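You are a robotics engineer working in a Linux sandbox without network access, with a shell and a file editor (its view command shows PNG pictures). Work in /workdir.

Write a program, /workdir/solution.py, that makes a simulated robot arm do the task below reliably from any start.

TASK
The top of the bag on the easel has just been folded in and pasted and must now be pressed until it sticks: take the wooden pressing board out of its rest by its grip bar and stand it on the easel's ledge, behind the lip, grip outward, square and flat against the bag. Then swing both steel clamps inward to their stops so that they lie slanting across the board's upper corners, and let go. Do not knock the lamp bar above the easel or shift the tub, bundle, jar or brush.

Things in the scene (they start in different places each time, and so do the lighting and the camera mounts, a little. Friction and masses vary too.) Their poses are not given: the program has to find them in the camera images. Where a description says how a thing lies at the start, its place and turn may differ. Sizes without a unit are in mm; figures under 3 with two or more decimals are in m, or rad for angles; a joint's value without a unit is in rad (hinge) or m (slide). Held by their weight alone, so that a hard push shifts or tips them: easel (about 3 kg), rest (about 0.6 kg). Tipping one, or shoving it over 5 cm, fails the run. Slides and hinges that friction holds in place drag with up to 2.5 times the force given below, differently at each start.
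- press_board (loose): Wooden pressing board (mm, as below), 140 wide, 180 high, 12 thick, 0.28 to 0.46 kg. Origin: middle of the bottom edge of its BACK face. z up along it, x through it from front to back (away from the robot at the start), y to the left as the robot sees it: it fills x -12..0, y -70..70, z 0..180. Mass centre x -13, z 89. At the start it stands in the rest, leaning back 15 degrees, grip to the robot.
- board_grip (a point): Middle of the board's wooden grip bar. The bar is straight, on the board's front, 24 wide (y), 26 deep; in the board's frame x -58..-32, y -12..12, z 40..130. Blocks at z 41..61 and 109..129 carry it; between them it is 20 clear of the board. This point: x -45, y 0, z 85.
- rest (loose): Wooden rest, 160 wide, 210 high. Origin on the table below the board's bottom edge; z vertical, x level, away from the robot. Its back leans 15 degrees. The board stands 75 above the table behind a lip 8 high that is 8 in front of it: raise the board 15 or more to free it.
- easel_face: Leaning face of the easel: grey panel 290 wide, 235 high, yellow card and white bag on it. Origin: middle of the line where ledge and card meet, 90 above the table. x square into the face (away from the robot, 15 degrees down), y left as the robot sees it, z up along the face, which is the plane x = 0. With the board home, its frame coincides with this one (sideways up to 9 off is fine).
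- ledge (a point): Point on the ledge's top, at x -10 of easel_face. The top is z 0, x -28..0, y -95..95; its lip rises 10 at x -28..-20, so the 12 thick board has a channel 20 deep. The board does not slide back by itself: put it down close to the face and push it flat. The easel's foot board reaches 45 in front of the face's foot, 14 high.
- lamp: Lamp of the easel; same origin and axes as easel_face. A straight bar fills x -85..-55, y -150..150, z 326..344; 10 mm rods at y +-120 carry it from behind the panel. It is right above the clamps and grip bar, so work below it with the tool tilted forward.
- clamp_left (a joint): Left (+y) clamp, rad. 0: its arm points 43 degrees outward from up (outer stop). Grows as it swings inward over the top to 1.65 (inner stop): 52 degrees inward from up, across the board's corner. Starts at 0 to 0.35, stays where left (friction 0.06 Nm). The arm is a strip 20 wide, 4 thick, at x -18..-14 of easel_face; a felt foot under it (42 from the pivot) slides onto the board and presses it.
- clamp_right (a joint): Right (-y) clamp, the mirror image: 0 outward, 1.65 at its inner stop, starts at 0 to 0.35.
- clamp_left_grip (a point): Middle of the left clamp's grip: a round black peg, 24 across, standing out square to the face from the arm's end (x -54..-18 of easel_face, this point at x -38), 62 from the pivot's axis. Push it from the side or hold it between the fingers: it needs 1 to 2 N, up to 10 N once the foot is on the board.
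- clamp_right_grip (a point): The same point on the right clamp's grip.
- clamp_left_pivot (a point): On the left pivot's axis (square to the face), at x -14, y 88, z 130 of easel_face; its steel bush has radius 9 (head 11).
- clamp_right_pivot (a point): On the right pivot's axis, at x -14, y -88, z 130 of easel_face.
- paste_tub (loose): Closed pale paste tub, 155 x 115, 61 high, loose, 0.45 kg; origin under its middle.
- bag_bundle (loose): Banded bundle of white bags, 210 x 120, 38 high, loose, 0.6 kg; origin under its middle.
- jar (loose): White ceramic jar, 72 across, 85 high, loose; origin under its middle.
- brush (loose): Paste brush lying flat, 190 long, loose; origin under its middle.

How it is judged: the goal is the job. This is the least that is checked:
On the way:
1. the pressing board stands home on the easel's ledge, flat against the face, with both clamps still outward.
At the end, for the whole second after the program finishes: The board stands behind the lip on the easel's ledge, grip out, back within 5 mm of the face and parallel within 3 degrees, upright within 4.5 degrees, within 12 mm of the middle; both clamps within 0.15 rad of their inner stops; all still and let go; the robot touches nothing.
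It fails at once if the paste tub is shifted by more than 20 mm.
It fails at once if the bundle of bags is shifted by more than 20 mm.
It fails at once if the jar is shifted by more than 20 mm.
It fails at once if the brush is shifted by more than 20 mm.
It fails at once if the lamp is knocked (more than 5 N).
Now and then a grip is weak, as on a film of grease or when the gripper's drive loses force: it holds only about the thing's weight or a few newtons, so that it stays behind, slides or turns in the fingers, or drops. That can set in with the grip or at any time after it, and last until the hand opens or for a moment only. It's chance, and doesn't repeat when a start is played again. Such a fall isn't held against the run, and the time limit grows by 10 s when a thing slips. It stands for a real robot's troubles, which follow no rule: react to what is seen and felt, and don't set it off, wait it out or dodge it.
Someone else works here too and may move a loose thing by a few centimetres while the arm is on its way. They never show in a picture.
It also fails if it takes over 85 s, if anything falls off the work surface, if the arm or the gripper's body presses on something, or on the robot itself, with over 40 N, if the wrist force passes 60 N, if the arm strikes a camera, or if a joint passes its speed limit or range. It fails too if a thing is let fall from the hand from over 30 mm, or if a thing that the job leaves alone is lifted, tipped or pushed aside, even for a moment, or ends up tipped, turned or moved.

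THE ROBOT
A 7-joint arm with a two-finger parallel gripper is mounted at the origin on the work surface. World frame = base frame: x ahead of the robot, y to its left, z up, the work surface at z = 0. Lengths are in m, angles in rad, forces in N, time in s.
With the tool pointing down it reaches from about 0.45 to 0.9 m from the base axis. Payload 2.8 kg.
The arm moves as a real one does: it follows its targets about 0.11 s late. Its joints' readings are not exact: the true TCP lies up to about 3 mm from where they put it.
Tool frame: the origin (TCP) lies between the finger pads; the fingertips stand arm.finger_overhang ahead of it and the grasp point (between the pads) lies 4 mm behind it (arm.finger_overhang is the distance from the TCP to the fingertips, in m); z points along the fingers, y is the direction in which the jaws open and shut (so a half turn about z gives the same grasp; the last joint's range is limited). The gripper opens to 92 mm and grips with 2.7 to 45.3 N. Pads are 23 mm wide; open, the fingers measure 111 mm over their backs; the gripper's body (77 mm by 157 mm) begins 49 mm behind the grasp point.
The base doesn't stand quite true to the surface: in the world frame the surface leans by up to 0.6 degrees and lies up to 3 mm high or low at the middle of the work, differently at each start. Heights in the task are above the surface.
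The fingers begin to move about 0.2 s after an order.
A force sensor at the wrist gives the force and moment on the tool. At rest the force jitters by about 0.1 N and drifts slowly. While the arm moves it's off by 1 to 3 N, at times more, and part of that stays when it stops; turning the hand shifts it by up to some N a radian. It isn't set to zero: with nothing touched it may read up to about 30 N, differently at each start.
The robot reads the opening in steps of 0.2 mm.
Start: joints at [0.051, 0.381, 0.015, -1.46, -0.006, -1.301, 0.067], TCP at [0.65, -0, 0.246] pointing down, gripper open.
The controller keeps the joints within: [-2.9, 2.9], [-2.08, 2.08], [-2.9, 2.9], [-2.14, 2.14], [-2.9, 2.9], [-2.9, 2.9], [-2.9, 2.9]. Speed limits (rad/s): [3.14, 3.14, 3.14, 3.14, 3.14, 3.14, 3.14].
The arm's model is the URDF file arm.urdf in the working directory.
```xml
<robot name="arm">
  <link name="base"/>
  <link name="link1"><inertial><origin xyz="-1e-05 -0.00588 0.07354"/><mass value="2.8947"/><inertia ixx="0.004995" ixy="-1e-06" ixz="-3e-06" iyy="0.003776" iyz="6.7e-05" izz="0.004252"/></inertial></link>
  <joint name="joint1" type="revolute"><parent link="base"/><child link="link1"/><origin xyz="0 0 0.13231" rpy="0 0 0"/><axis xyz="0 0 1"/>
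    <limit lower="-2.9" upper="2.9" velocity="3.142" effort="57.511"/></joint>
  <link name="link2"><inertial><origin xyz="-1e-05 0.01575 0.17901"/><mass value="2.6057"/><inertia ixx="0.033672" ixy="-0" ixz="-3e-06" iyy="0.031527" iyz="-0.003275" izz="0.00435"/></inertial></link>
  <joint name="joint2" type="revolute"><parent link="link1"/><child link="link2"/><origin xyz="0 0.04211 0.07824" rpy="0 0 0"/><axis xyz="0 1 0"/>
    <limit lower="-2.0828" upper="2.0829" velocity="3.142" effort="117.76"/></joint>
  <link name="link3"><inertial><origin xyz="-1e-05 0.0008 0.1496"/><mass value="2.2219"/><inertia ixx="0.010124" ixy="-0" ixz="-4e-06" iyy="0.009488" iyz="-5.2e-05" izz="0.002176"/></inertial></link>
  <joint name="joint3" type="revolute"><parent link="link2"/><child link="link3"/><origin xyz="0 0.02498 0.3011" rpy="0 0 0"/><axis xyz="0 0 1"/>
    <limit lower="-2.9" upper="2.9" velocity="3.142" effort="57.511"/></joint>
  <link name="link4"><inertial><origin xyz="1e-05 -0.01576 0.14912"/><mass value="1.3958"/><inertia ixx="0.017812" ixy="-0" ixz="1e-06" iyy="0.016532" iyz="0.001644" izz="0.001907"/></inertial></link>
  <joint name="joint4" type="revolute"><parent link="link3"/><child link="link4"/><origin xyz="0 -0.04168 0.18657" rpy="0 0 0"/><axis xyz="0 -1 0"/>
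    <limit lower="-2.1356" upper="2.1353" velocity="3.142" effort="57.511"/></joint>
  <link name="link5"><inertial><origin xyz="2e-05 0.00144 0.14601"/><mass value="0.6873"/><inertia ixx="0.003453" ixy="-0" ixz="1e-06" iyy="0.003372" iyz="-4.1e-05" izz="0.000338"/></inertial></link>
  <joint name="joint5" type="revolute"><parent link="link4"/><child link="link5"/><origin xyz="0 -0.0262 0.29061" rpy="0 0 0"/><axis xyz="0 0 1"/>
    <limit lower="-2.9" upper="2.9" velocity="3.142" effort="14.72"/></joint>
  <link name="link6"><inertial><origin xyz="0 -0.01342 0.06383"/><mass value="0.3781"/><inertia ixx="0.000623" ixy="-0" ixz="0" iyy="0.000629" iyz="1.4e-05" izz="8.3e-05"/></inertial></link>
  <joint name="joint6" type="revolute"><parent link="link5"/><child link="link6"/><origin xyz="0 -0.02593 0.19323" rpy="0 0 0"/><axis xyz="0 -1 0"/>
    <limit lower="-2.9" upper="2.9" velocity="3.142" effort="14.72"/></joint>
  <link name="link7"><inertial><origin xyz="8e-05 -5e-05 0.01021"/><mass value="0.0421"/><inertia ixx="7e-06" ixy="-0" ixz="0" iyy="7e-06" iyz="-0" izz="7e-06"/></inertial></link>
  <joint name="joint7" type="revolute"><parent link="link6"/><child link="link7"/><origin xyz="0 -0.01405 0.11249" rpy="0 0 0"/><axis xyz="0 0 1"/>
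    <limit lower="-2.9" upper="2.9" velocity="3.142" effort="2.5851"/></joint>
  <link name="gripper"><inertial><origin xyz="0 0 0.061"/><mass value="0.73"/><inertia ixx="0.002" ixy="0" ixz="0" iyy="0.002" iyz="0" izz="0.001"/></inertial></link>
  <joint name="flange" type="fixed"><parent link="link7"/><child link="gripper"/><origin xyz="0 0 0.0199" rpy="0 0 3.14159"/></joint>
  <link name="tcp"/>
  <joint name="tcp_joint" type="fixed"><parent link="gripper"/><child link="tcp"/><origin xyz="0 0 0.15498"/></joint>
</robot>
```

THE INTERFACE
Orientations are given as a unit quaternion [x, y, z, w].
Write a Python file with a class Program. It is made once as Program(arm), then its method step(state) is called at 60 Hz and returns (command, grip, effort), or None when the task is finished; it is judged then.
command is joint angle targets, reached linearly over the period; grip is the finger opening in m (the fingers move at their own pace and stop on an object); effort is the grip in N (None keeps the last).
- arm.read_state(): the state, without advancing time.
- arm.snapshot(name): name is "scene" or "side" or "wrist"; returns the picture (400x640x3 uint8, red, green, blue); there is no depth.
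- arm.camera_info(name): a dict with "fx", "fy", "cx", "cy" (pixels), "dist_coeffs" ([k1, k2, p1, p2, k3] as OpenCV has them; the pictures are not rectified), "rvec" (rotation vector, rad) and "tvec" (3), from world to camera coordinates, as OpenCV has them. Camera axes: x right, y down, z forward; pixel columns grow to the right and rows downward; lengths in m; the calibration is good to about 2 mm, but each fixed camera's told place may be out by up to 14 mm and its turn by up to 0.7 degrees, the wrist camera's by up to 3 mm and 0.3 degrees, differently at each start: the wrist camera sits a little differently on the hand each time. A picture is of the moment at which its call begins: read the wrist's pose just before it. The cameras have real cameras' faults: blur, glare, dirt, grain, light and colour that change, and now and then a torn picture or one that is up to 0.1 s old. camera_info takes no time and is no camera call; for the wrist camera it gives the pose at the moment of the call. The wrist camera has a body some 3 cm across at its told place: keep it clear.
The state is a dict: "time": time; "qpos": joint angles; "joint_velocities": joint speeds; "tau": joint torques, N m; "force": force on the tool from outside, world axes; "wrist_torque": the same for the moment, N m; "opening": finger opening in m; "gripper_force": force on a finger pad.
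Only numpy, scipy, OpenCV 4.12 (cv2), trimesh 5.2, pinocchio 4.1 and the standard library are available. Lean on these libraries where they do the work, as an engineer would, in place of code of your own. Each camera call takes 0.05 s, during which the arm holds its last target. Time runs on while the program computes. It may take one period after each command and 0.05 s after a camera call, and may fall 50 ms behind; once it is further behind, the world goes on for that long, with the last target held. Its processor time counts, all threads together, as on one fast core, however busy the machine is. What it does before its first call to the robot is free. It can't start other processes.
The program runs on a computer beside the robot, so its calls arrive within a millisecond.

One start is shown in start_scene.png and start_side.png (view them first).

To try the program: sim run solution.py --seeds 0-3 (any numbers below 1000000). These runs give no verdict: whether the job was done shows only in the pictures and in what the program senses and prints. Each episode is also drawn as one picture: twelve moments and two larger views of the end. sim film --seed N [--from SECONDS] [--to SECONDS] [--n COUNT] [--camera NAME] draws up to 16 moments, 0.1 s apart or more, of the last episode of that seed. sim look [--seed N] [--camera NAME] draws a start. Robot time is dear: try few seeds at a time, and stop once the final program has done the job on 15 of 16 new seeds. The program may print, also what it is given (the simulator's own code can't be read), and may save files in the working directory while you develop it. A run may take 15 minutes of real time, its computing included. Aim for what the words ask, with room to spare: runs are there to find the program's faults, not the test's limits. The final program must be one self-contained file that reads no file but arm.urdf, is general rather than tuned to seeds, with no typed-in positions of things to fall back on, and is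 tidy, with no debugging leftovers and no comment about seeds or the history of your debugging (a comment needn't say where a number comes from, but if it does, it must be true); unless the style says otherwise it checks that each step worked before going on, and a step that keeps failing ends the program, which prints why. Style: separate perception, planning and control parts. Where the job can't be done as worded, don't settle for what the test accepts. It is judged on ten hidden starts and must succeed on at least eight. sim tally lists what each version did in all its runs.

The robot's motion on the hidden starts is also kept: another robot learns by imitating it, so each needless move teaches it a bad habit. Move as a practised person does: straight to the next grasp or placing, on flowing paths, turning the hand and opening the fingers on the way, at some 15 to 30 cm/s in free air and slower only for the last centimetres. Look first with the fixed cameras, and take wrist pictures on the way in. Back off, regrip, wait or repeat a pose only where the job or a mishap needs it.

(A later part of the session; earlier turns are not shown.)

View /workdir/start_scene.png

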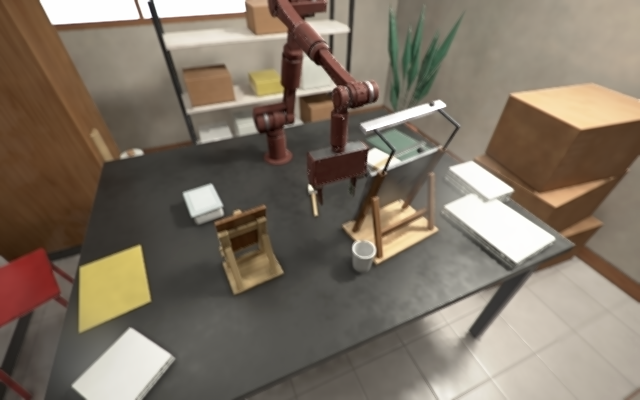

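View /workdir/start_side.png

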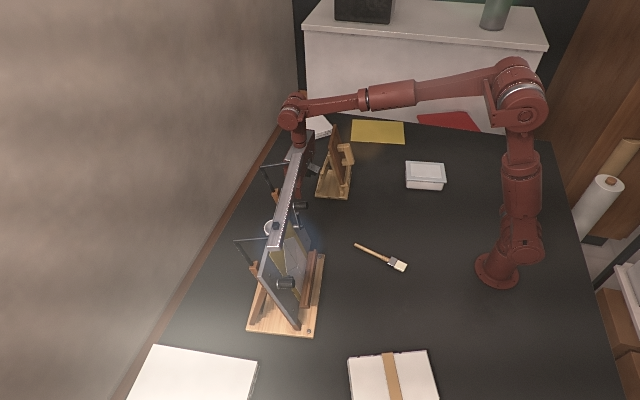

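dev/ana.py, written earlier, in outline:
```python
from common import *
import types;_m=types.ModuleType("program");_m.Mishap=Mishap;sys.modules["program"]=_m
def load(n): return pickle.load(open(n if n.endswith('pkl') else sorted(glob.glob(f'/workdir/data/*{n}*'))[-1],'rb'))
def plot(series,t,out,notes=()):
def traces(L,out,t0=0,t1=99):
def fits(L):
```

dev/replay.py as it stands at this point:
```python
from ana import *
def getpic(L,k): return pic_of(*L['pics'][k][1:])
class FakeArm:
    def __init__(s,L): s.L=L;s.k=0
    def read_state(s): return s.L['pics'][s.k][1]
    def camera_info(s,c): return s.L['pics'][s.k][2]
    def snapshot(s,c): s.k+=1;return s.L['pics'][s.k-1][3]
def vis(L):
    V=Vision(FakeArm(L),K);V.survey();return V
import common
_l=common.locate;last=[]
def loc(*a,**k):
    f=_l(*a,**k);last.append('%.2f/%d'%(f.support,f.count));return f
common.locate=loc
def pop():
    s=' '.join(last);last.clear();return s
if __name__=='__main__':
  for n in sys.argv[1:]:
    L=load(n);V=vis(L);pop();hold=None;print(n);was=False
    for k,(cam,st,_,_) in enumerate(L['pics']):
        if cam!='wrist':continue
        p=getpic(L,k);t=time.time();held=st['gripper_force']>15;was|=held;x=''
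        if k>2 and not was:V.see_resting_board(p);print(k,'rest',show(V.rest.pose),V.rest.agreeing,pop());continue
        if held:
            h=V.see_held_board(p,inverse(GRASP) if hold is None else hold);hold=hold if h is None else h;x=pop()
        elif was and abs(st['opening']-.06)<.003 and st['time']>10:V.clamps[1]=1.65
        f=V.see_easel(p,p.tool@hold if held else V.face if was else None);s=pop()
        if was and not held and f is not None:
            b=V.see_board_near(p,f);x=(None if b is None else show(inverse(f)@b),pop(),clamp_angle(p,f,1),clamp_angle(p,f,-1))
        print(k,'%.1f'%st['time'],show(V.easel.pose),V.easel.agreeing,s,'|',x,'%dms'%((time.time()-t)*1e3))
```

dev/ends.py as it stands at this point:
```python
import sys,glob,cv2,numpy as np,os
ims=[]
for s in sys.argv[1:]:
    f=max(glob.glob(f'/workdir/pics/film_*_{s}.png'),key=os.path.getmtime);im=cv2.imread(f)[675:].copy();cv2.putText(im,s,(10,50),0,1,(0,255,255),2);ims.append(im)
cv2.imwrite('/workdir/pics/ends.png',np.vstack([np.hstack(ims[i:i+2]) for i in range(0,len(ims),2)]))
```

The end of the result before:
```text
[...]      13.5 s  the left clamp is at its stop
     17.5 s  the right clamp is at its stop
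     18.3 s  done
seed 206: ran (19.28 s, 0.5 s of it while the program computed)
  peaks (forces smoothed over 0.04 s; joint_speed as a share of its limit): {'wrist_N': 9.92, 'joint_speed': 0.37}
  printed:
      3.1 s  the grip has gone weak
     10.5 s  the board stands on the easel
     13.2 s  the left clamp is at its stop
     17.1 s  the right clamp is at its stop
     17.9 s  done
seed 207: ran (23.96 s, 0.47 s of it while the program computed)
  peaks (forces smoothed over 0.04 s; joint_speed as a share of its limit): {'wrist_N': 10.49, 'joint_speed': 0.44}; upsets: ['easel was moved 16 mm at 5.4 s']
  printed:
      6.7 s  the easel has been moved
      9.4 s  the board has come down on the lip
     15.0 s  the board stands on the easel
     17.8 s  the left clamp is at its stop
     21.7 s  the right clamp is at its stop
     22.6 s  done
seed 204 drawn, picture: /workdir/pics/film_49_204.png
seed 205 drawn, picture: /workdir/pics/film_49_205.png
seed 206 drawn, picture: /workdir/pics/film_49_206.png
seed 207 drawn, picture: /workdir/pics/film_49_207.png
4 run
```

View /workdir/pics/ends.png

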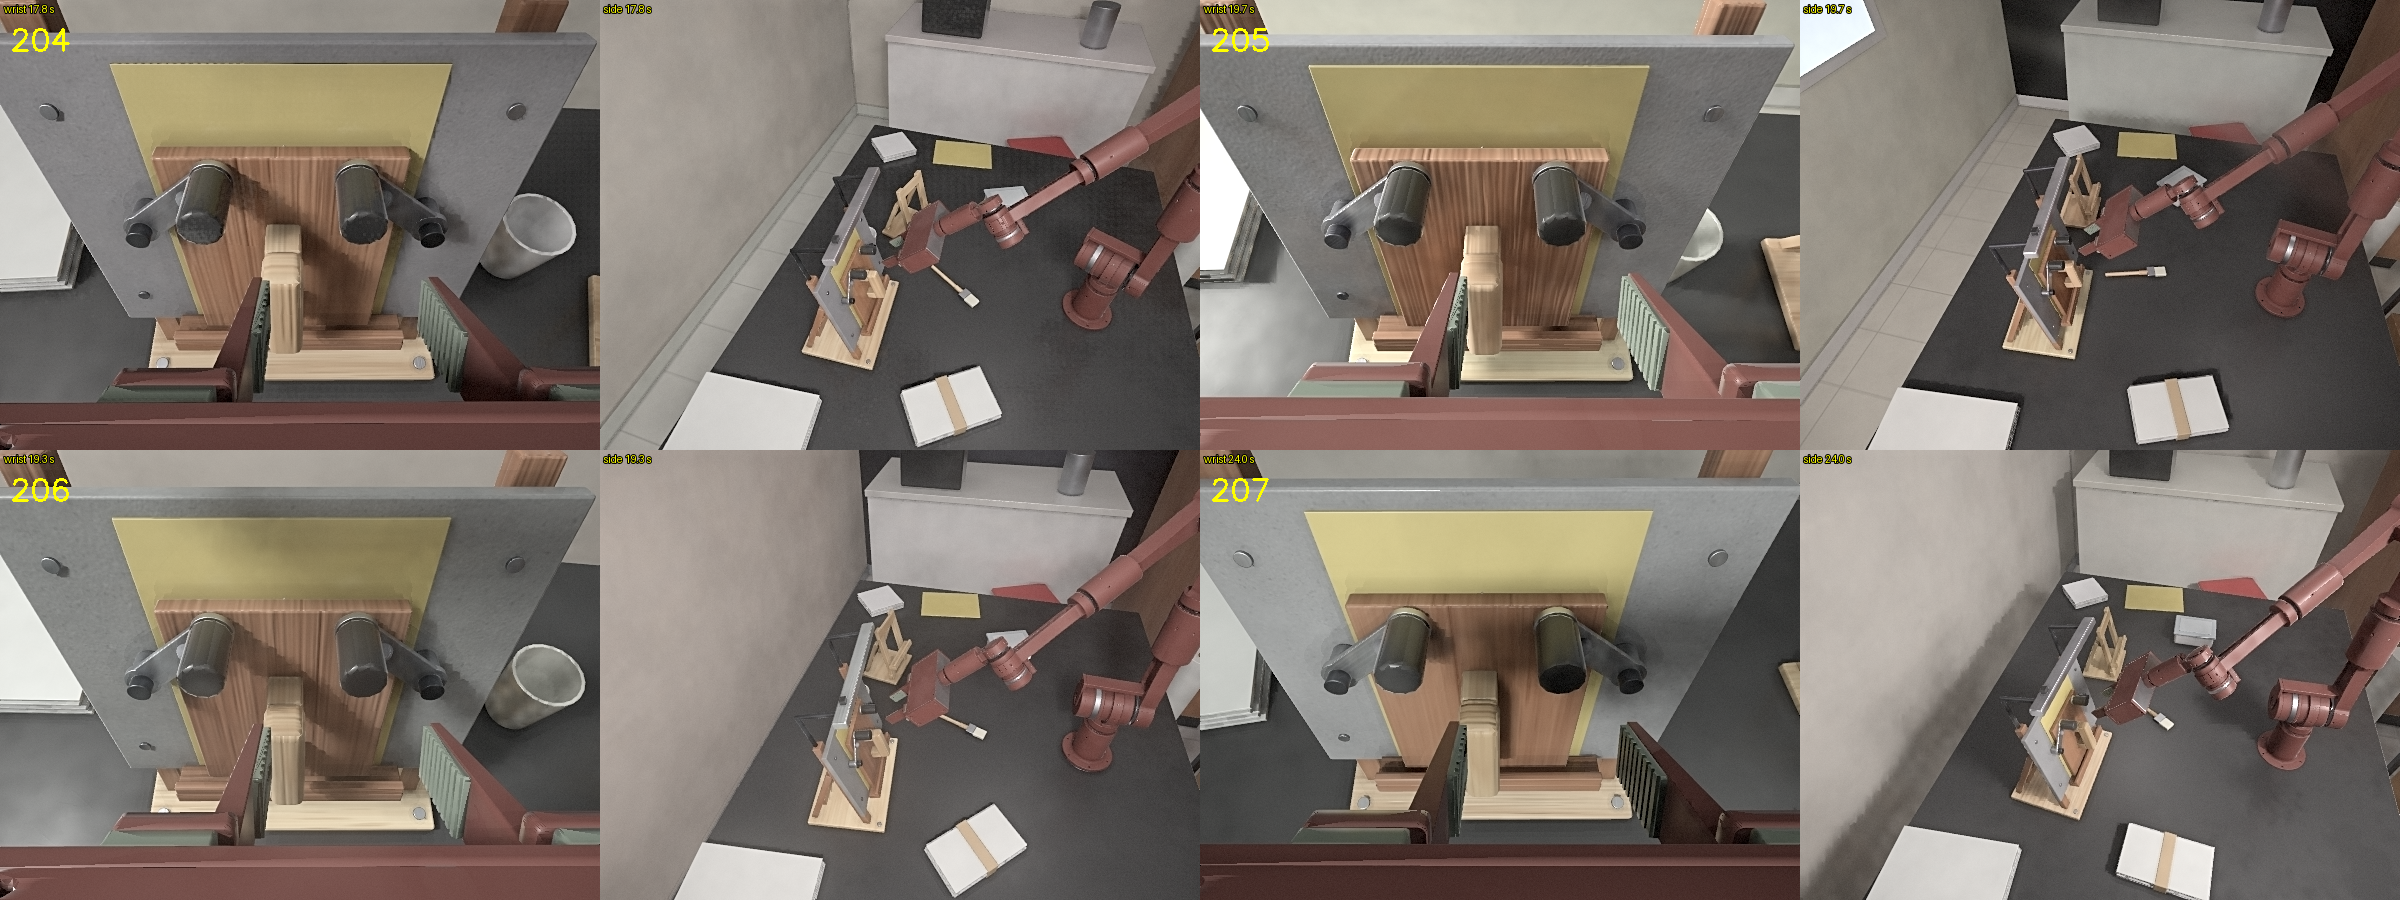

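```bash
cd /workdir && sim run dev/logged.py --seeds 207 && cd dev && python3 - <<'E'
from ana import *
import io,contextlib,os
L=load(max(glob.glob('/workdir/data/run*'),key=os.path.getmtime));traces(L,'/workdir/pics/a.png',5,14.5)
b=io.StringIO()
with contextlib.redirect_stdout(b):fits(L)
print('\n'.join(l[:90] for l in b.getvalue().split('\n') if l and 2.5<float(l[2:9])<23))
F=L['face']
for st,c in L['ticks'][::9]:
    if 5.5<st['time']<14 :print('%.2f'%st['time'],show(inverse(F)@K.tool(st['qpos'])@inverse(GRASP))[[0,1,2,4]],end=' | ')
E
```

View /workdir/pics/a.png

```text
seed 207: ran (20.54 s, 0.49 s of it while the program computed)
  peaks (forces smoothed over 0.04 s; joint_speed as a share of its limit): {'wrist_N': 12.51, 'joint_speed': 0.43}; upsets: ['easel was moved 16 mm at 5.4 s']
  printed:
           lower_into_channel False [-8.6 -1.8 -2.2  0.4  0.1 -1.5]
      6.6 s  the easel has been moved
           push_flat True [ 3.4  0.2 -3.  -0.1 -1.7  0. ]
           board_is_home True [ 1.5  2.3 -0.9  0.3 -0.5  0.7]
     11.6 s  the board stands on the easel
          angle 1 1.6
     14.3 s  the left clamp is at its stop
          angle -1 1.58
     18.3 s  the right clamp is at its stop
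           board_is_home True [ 0.7  1.8 -1.3  0.  -0.2  0.2]
          angle 1 1.66
          angle -1 1.6
     19.2 s  done
    /workdir/data/run_1799224735.18.pkl
seed 207 drawn, picture: /workdir/pics/film_50_207.png
1 run
 7  3.11 v0.01 loose_board     [ 1.2  1.6 -1.3  0.1  0.4 -0.3] 0.84 275 [0.2 0.3 0.2 0.2 0
 8  3.44 v0.13 loose_board     [ 1.2  1.9 -1.4 -0.   0.5 -0.5] 0.86 274 [0.2 0.3 0.2 0.2 0
 9  4.31 v0.26 loose_board     [ 1.   1.5 -1.   0.  -0.2 -0.3] 0.79 268 [0.2 0.3 0.2 0.2 0
 9  4.31 v0.26 near_easel      [539.7 218.6   1.   -0.5   0.   -2.3] 0.56 140 [1.1 1.4 2.1
 9  4.31 v0.26 near_easel      [540.1 216.7   4.9  -0.5   0.5  -3.6] 0.65 140 [1.  1.2 2. 
 9  4.31 v0.26 near_easel      [541.6 214.5   2.5  -0.6   0.3  -4.8] 0.62 143 [1.  1.3 2. 
 9  4.31 v0.26 near_easel      [541.8 218.2   1.1  -0.4   0.4  -4.2] 0.61 143 [1.1 1.4 2. 
10  5.06 v0.21 loose_board     [ 1.   1.9 -1.1 -0.  -0.  -0.4] 0.91 253 [0.2 0.3 0.2 0.2 0
10  5.06 v0.21 near_easel      [541.4 216.    5.4  -0.4   0.7  -3.6] 0.85 155 [0.5 1.9 2. 
11  5.79 v0.14 loose_board     [ 1.2  1.8 -1.7  0.   0.3 -0.5] 0.82 232 [0.2 0.3 0.2 0.2 0
11  5.79 v0.14 near_easel      [546.9 209.6   5.1  -0.2   0.5  -3.2] 0.46  43 [1.2 1.5 1.2
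11  5.79 v0.14 near_easel      [570.2 223.3   5.   -0.5   0.4  -1.9] 0.81  36 [1.6 1.  1.5
11  5.79 v0.14 near_easel      [571.8 223.7   3.1  -0.3   0.5  -1. ] 0.70  37 [1.5 0.9 1.2
11  5.79 v0.14 near_easel      [571.3 223.6   3.4  -0.3   0.6  -1.1] 0.72  35 [2.4 1.1 1.9
12  6.16 v0.11 loose_board     [ 1.2  1.5 -1.5 -0.   0.1 -0.3] 0.85 230 [0.2 0.4 0.2 0.2 0
12  6.16 v0.11 near_easel      [575.5 224.4   5.   -0.2   0.5  -1.9] 0.62  43 [1.4 0.8 1.6
12  6.16 v0.11 near_easel      [558.6 209.5   1.6  -0.2   0.7  -1.1] 0.56  92 [0.6 1.2 1.1
12  6.16 v0.11 near_easel      [577.8 225.1   4.4  -0.3   0.6  -1.2] 0.59  43 [1.3 1.  1.3
12  6.16 v0.11 near_easel      [577.8 225.3   4.2  -0.2   0.6  -1.2] 0.62  43 [1.2 1.  1.3
13  6.29 v0.05 loose_board     [ 1.2  1.8 -1.9  0.2  0.3 -0.4] 0.83 225 [0.2 0.3 0.2 0.2 0
13  6.29 v0.05 near_easel      [570.9 220.7   5.5  -0.2   0.5  -1.6] 0.63  90 [0.5 1.1 2.7
13  6.29 v0.05 near_easel      [569.9 221.4   4.5   0.2  -0.2  -2.5] 0.65 106 [0.5 0.9 1.2
13  6.29 v0.05 near_easel      [575.1 222.3   2.8   0.    0.5  -0.2] 0.56  58 [0.9 1.6 3.8
13  6.29 v0.05 near_easel      [570.1 220.2   6.8   0.   -0.1  -2.2] 0.68 112 [0.5 0.9 1.3
14  6.61 v0.05 loose_board     [ 1.4  0.9 -0.9 -0.2 -0.5 -0.1] 0.72 218 [0.3 0.4 0.2 0.3 0
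14  6.61 v0.05 loose_board     [ 1.2  1.5 -1.1 -0.4  0.1 -0.4] 0.76 219 [0.3 0.3 0.2 0.2 0
14  6.61 v0.05 near_easel      [572.2 220.7   9.   -0.    0.1  -0.9] 0.51  98 [0.8 0.7 1. 
14  6.61 v0.05 near_easel      [559.3 219.9   6.5  -0.2   0.9  -3.7] 0.63 101 [0.7 0.7 1.7
14  6.61 v0.05 near_easel      [573.6 221.4   8.1  -0.1   0.2  -0.5] 0.41  88 [0.8 0.9 2.1
14  6.61 v0.05 near_easel      [573.2 222.1   6.8  -0.4   0.2  -0.8] 0.51  97 [0.7 0.9 1. 
15  6.78 v0.02 loose_board     [ 1.2  0.9 -0.5 -0.2 -0.9 -0.1] 0.84 178 [0.3 0.4 0.3 0.3 0
16  7.42 v0.02 loose_board     [ 1.2  0.8 -1.  -0.  -0.   0. ] 0.76 235 [0.2 0.4 0.2 0.2 0
16  7.42 v0.02 loose_board     [ 1.2  1.  -1.  -0.1  0.1 -0.1] 0.76 236 [0.2 0.4 0.2 0.2 0
16  7.42 v0.02 near_easel      [559.3 220.    6.7  -0.1   0.8  -3.8] 0.68  84 [0.7 0.8 0.8
16  7.42 v0.02 near_easel      [558.9 219.9   6.6  -0.1   0.9  -3.7] 0.70  87 [0.6 0.8 0.8
16  7.42 v0.02 near_easel      [578.  205.1   5.1  -0.2   0.3   3.4] 0.27  29 [1.7 1.6 3.8
16  7.42 v0.02 near_easel      [561.3 223.1   6.1  -0.2   0.4  -4.8] 0.64  64 [0.8 1.  1.4
17  7.76 v0.03 loose_board     [ 1.2  0.7 -1.1 -0.1  0.1  0. ] 0.82 231 [0.2 0.4 0.2 0.2 0
17  7.76 v0.03 near_easel      [558.9 219.9   7.7  -0.1   0.9  -4.6] 0.65  64 [0.6 0.7 1.1
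17  7.76 v0.03 near_easel      [558.3 220.1   8.1  -0.2   1.   -5. ] 0.58  64 [0.7 0.7 1.1
17  7.76 v0.03 near_easel      [568.1 220.4   7.4  -0.4   0.2  -3.6] 0.58  48 [1.  0.8 2.1
17  7.76 v0.03 near_easel      [559.2 219.8   7.6  -0.3   0.9  -5.2] 0.61  62 [0.9 0.7 1.3
18  7.83 v0.02 loose_board     [ 1.2  0.9 -1.  -0.2  0.  -0.1] 0.85 230 [0.2 0.4 0.2 0.2 0
18  7.83 v0.02 near_easel      [558.4 219.7   7.1  -0.1   1.1  -4.2] 0.67  90 [0.8 0.7 0.8
18  7.83 v0.02 near_easel      [556.3 219.7   9.2  -0.3   1.2  -5.2] 0.73  90 [0.5 0.7 0.9
18  7.83 v0.02 near_easel      [557.5 219.8   7.2  -0.1   1.4  -4.4] 0.68  90 [0.6 0.6 0.8
18  7.83 v0.02 near_easel      [557.8 219.9   7.   -0.1   1.3  -4.3] 0.64  90 [0.7 0.6 0.8
19  8.14 v0.05 loose_board     [ 1.4  1.2 -1.  -0.3 -0.3 -0.2] 0.83 221 [0.3 0.3 0.2 0.2 0
19  8.14 v0.05 near_easel      [556.5 220.1   8.   -0.2   1.3  -4.5] 0.79  96 [0.5 0.8 0.7
19  8.14 v0.05 near_easel      [556.4 220.    8.1  -0.2   1.3  -4.4] 0.82  98 [0.5 0.8 0.8
20  8.41 v0.06 loose_board     [ 1.3  0.6 -0.4 -0.  -1.1  0.1] 0.84 179 [0.3 0.4 0.3 0.3 0
20  8.41 v0.06 near_easel      [559.  220.3   7.3  -0.2   1.2  -3.8] 0.80  77 [0.5 0.6 1.5
20  8.41 v0.06 near_easel      [559.2 220.1   6.9  -0.2   1.   -3.8] 0.81  78 [0.6 0.6 1.6
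20  8.41 v0.06 near_easel      [558.9 220.5   7.5  -0.4   1.4  -3.8] 0.85  80 [0.5 0.6 1.4
21  9.93 v0.00 loose_board     [ 1.3  0.9 -0.5  0.2 -0.8 -0.1] 0.83 190 [0.3 0.4 0.3 0.2 0
21  9.93 v0.00 near_easel      [560.3 220.3   6.1  -0.4   1.1  -3.6] 0.85 101 [0.4 0.4 1. 
22 11.59 v0.14 near_easel      [559.1 220.4   6.4  -0.1   0.8  -3.6] 0.86 153 [0.4 0.8 1.9
22 11.59 v0.14 loose_board     [542.6 222.9 195.6   0.5  15.3  -2.9] 0.71 123 [1.  0.9 1.1
23 14.29 v0.01 near_easel      [559.6 219.8   4.3  -0.2   0.4  -3.8] 0.85 136 [1.1 0.7 0.3
24 15.68 v0.12 near_easel      [557.8 220.    6.1  -0.1   0.9  -3.8] 0.89 166 [0.3 0.6 1.9
25 18.32 v0.02 near_easel      [559.5 219.7   4.1  -0.2   0.4  -3.7] 0.80 139 [0.9 0.6 0.3
26 19.19 v0.01 near_easel      [558.8 220.4   5.   -0.3   0.7  -4.1] 0.89 272 [0.5 0.5 0.3
26 19.19 v0.01 loose_board     [541.7 224.  194.1  -0.2  15.5  -3.9] 0.86 109 [1.1 0.4 0.8
5.54 [-92.8 -60.3  44.2  -2.1] | 5.69 [-85.6 -22.9  32.8  -2.1] | 5.89 [-65.6  -6.7  21.1  -2. ] | 6.04 [-55.2  -4.7  21.7  -2.1] | 6.24 [-35.9   1.1  27.4  -2.2] | 6.44 [-30.8   0.7  28.6  -2.2] | 6.59 [-29.4   0.6  29.4  -2.3] | 6.84 [-24.1  -0.5  29.9  -2.4] | 6.99 [-25.    0.2  30.5  -2.4] | 7.14 [-30.5  -1.5  30.1  -2.4] | 7.29 [-40.3  -0.3  29.7  -2.4] | 7.49 [-48.3   0.9  29.4  -2.4] | 7.64 [-48.8  -0.8  26.6  -1.7] | 7.89 [-44.7  -2.6  26.   -0.7] | 8.04 [-44.8  -0.8  27.5  -0.5] | 8.24 [-36.2  -0.   26.7  -0.4] | 8.39 [-26.9  -0.2  25.8  -0.3] | 8.59 [-14.7  -0.9  22.9  -0.3] | 8.74 [-7.7 -0.8 17.8 -0.3] | 8.89 [-6.  -0.1 11.4 -0.3] | 9.04 [-6.3  0.9  6.7 -0.4] | 9.19 [-5.9 -1.7  2.7 -0.3] | 9.34 [-6.1 -1.1 -0.7 -0.3] | 9.49 [-5.8 -0.9 -0.9 -0.4] | 9.64 [-4.1 -0.6 -0.9 -0.4] | 9.79 [-0.9 -0.2 -0.9 -0.5] | 9.99 [ 1.5 -0.2 -1.  -0.4] | 10.14 [ 1.6 -0.2 -1.  -0.4] | 10.29 [ 1.1  0.2 -2.2 -0.3] | 10.44 [ 0.3 -0.2 -1.3 -0.3] | 10.59 [-9.3 -1.7  5.6 -0.4] | 10.74 [-23.6  -0.7  14.8  -0.4] | 10.89 [-34.8   3.7  22.5  -0.6] | 11.04 [-35.7  13.2  28.6  -1.4] | 11.19 [-33.1  37.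   40.1  -3. ] | 11.34 [-30.7  64.9  52.6  -4.9] | 11.49 [-28.   91.7  65.2  -6.7] | 11.69 [-25.  116.6  77.2  -8.5] | 11.84 [-20.3 122.2  82.7  -9.9] | 11.99 [ -7.4 122.5  86.2 -12.6] | 12.14 [  7.1 123.1  89.6 -15.8] | 12.29 [ 20.  123.6  92.6 -18.6] | 12.44 [ 25.1 120.8  93.9 -19.7] | 12.59 [ 26.2 112.1 101.1 -19.8] | 12.74 [ 26.5 101.2 111.9 -19.8] | 12.89 [ 26.3  87.3 121.1 -19.8] | 13.04 [ 26.3  70.3 125.8 -19.9] | 13.19 [ 26.4  52.2 121.2 -19.7] | 13.34 [ 26.5  37.6 113.7 -19.7] | 13.49 [ 26.5  29.1 107.2 -19.7] | 13.64 [ 26.6  25.8 104.  -19.7] | 13.79 [ 26.6  23.8 101.7 -19.7] | 13.94 [ 26.5  21.8  99.3 -19.7] |
```

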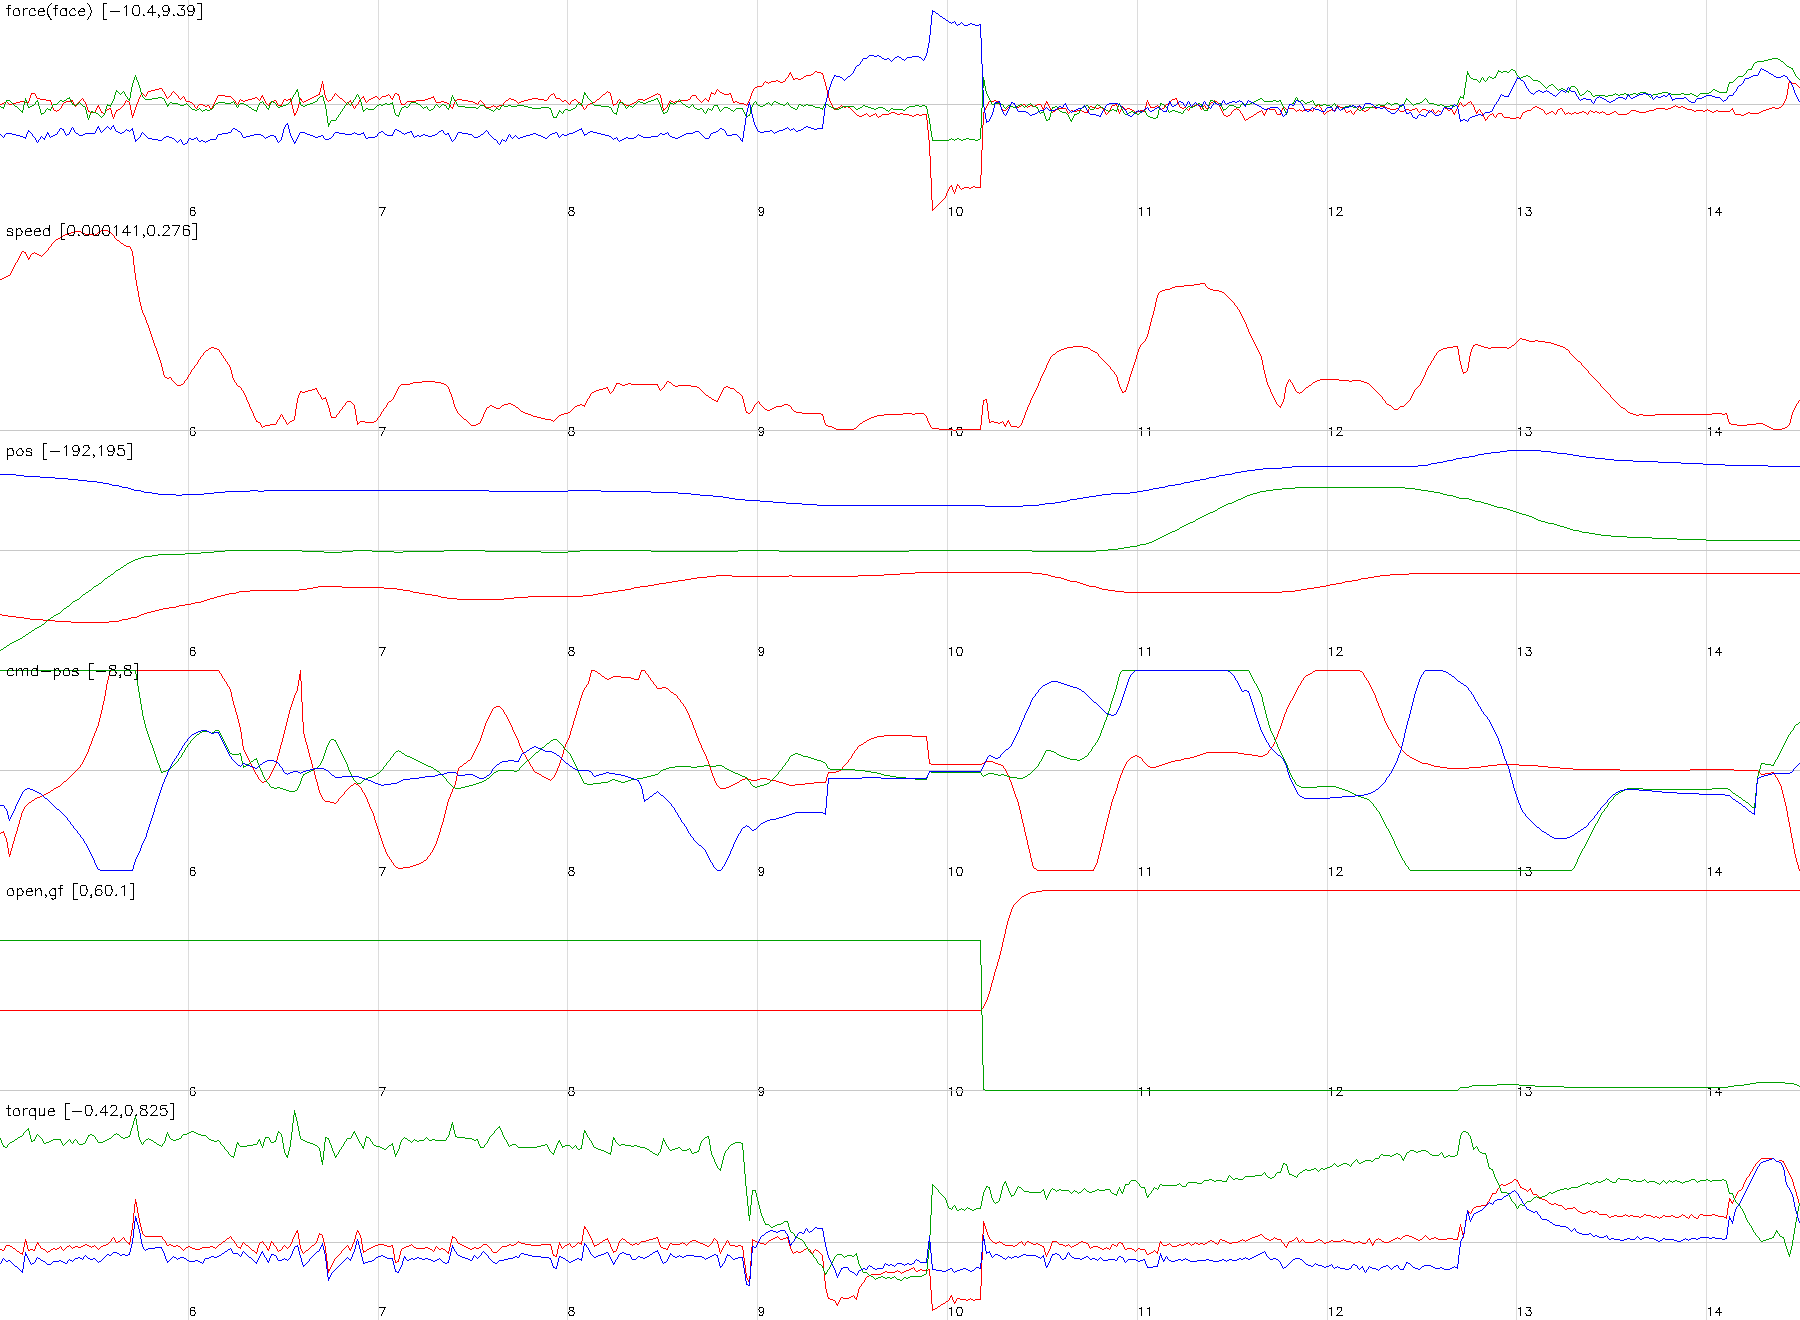

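```bash
cd /workdir/dev && python3 - <<'E'
from replay import *
L=load('4735.18');V=vis(L);ims=[];V.easel=Track(L['face']@inverse(FACE_ON_EASEL))
for k in (11,13,14,16,18,20):
    p=getpic(L,k);b=[P for kk,n,g,P,s,c,sg in L['fits'] if kk==k and n=='loose_board'][0]@inverse(GRIP_ON_BOARD)
    o=V.clamp_boxes()+placed(BOARD,b)
    f=locate(V.near_easel,V.easel.pose,p,spread_of(3,3,2,.3,.3,1),o);print(show(f.pose),'%.2f %d'%(f.support,f.count));ims.append(draw(p,[(V.near_easel,f.pose,o)],1.5) if 0 else draw(p,[(V.near_easel,f.pose,o)],2))
mont(ims,2,'/workdir/pics/b.png')
E
```

View /workdir/pics/b.png

```text
[558.9 220.2   6.6  -0.2   0.7  -3.6] 0.85 38
[561.1 219.6   6.1  -0.1   1.   -3.7] 0.74 103
[558.8 219.2   4.5  -0.2   0.8  -3.5] 0.57 104
[559.3 219.9   6.4  -0.2   0.7  -3.9] 0.80 76
[559.8 219.5   6.6  -0.1   0.8  -4.1] 0.90 58
[559.4 220.3   4.9  -0.2   0.8  -3.9] 0.86 79
```

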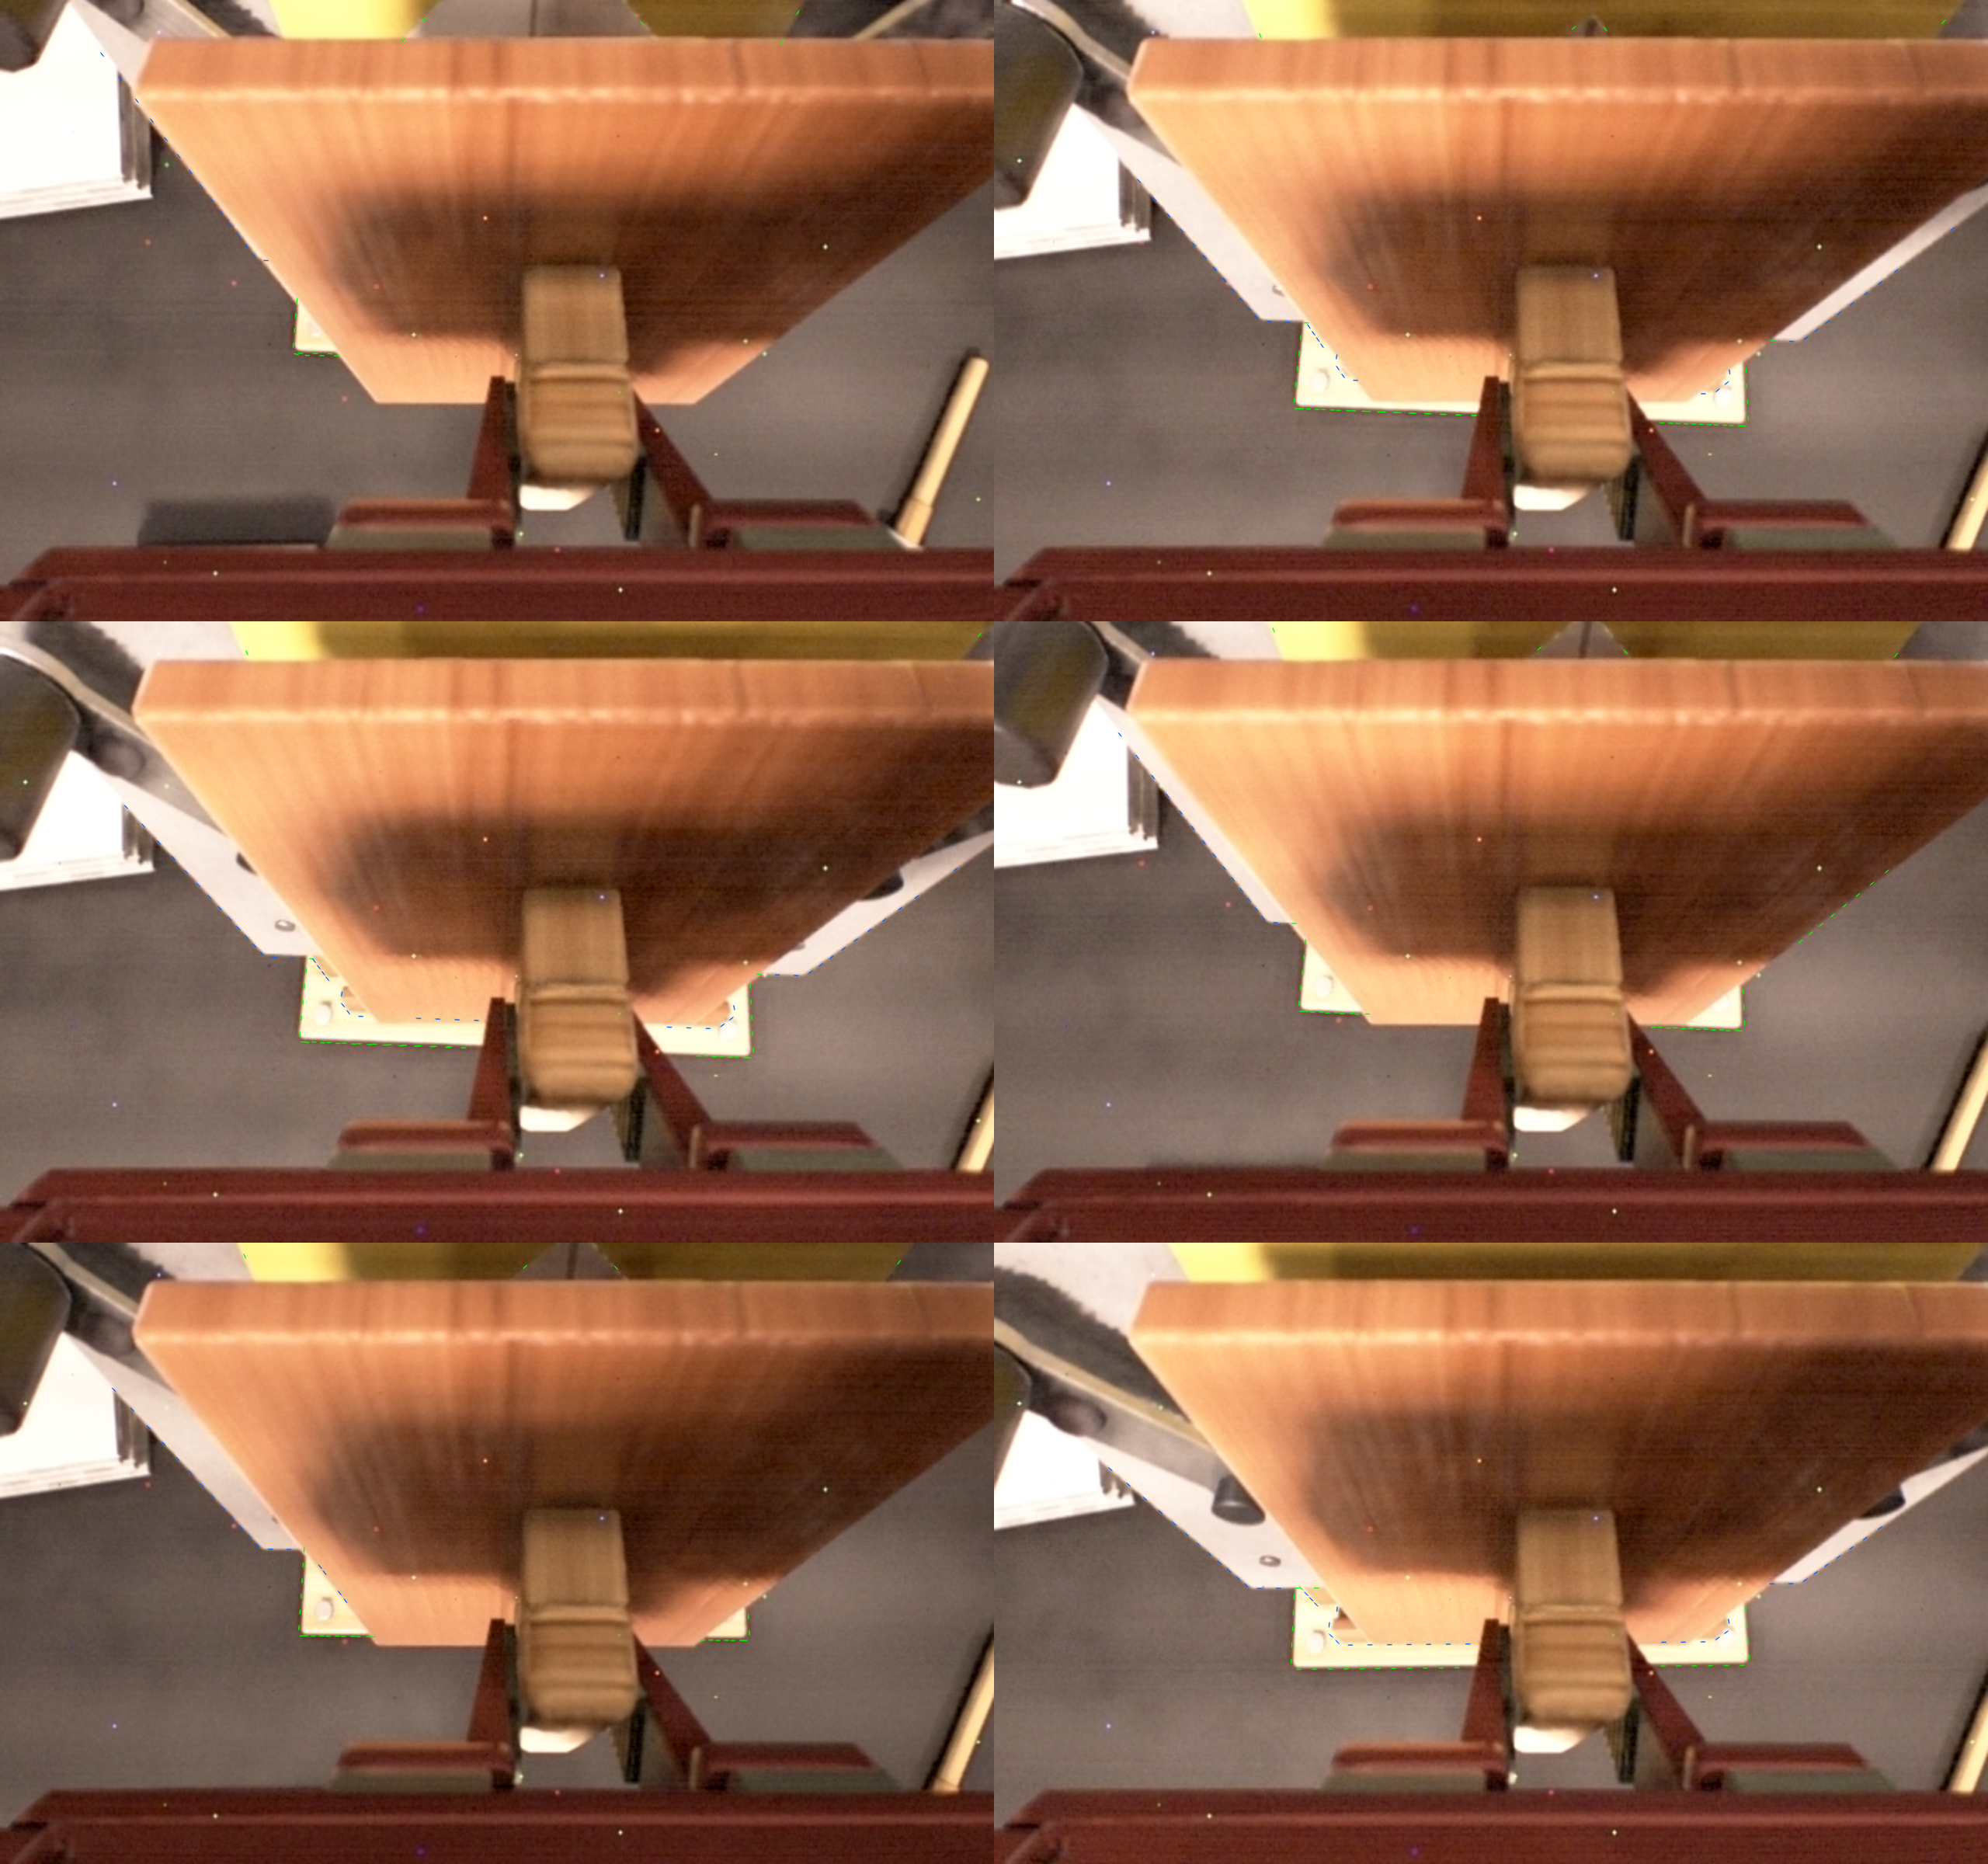

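```bash
cd /workdir && sim run solution.py --seeds 208-211; python3 dev/ends.py 208 209 210 211
```

View /workdir/pics/ends.png

```text
seed 208: ran (17.43 s, 0.37 s of it while the program computed)
  peaks (forces smoothed over 0.04 s; joint_speed as a share of its limit): {'wrist_N': 11.42, 'joint_speed': 0.38}
  printed:
      8.7 s  the board stands on the easel
     11.3 s  the left clamp is at its stop
     15.2 s  the right clamp is at its stop
     16.1 s  done
seed 209: ran (18.16 s, 0.46 s of it while the program computed)
  peaks (forces smoothed over 0.04 s; joint_speed as a share of its limit): {'wrist_N': 9.54, 'joint_speed': 0.28}
  printed:
      9.4 s  the board stands on the easel
     11.8 s  the left clamp is at its stop
     15.9 s  the right clamp is at its stop
     16.8 s  done
seed 210: ran (21.3 s, 0.37 s of it while the program computed)
  peaks (forces smoothed over 0.04 s; joint_speed as a share of its limit): {'wrist_N': 9.57, 'joint_speed': 0.27}; upsets: ['easel was moved 23 mm at 7.4 s']
  printed:
      3.2 s  the board has slipped in the fingers
      7.5 s  the easel has been moved
     12.5 s  the board stands on the easel
     15.1 s  the left clamp is at its stop
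     19.1 s  the right clamp is at its stop
     19.9 s  done
seed 211: ran (20.45 s, 0.43 s of it while the program computed)
  peaks (forces smoothed over 0.04 s; joint_speed as a share of its limit): {'wrist_N': 13.91, 'joint_speed': 0.36}; upsets: ['easel was moved 22 mm at 5.6 s']
  printed:
      6.0 s  the board has come down on the lip
     11.3 s  the board stands on the easel
     14.1 s  the left clamp is at its stop
     18.2 s  the right clamp is at its stop
     19.1 s  done
seed 208 drawn, picture: /workdir/pics/film_54_208.png
seed 209 drawn, picture: /workdir/pics/film_54_209.png
seed 210 drawn, picture: /workdir/pics/film_54_210.png
seed 211 drawn, picture: /workdir/pics/film_54_211.png
4 run
```

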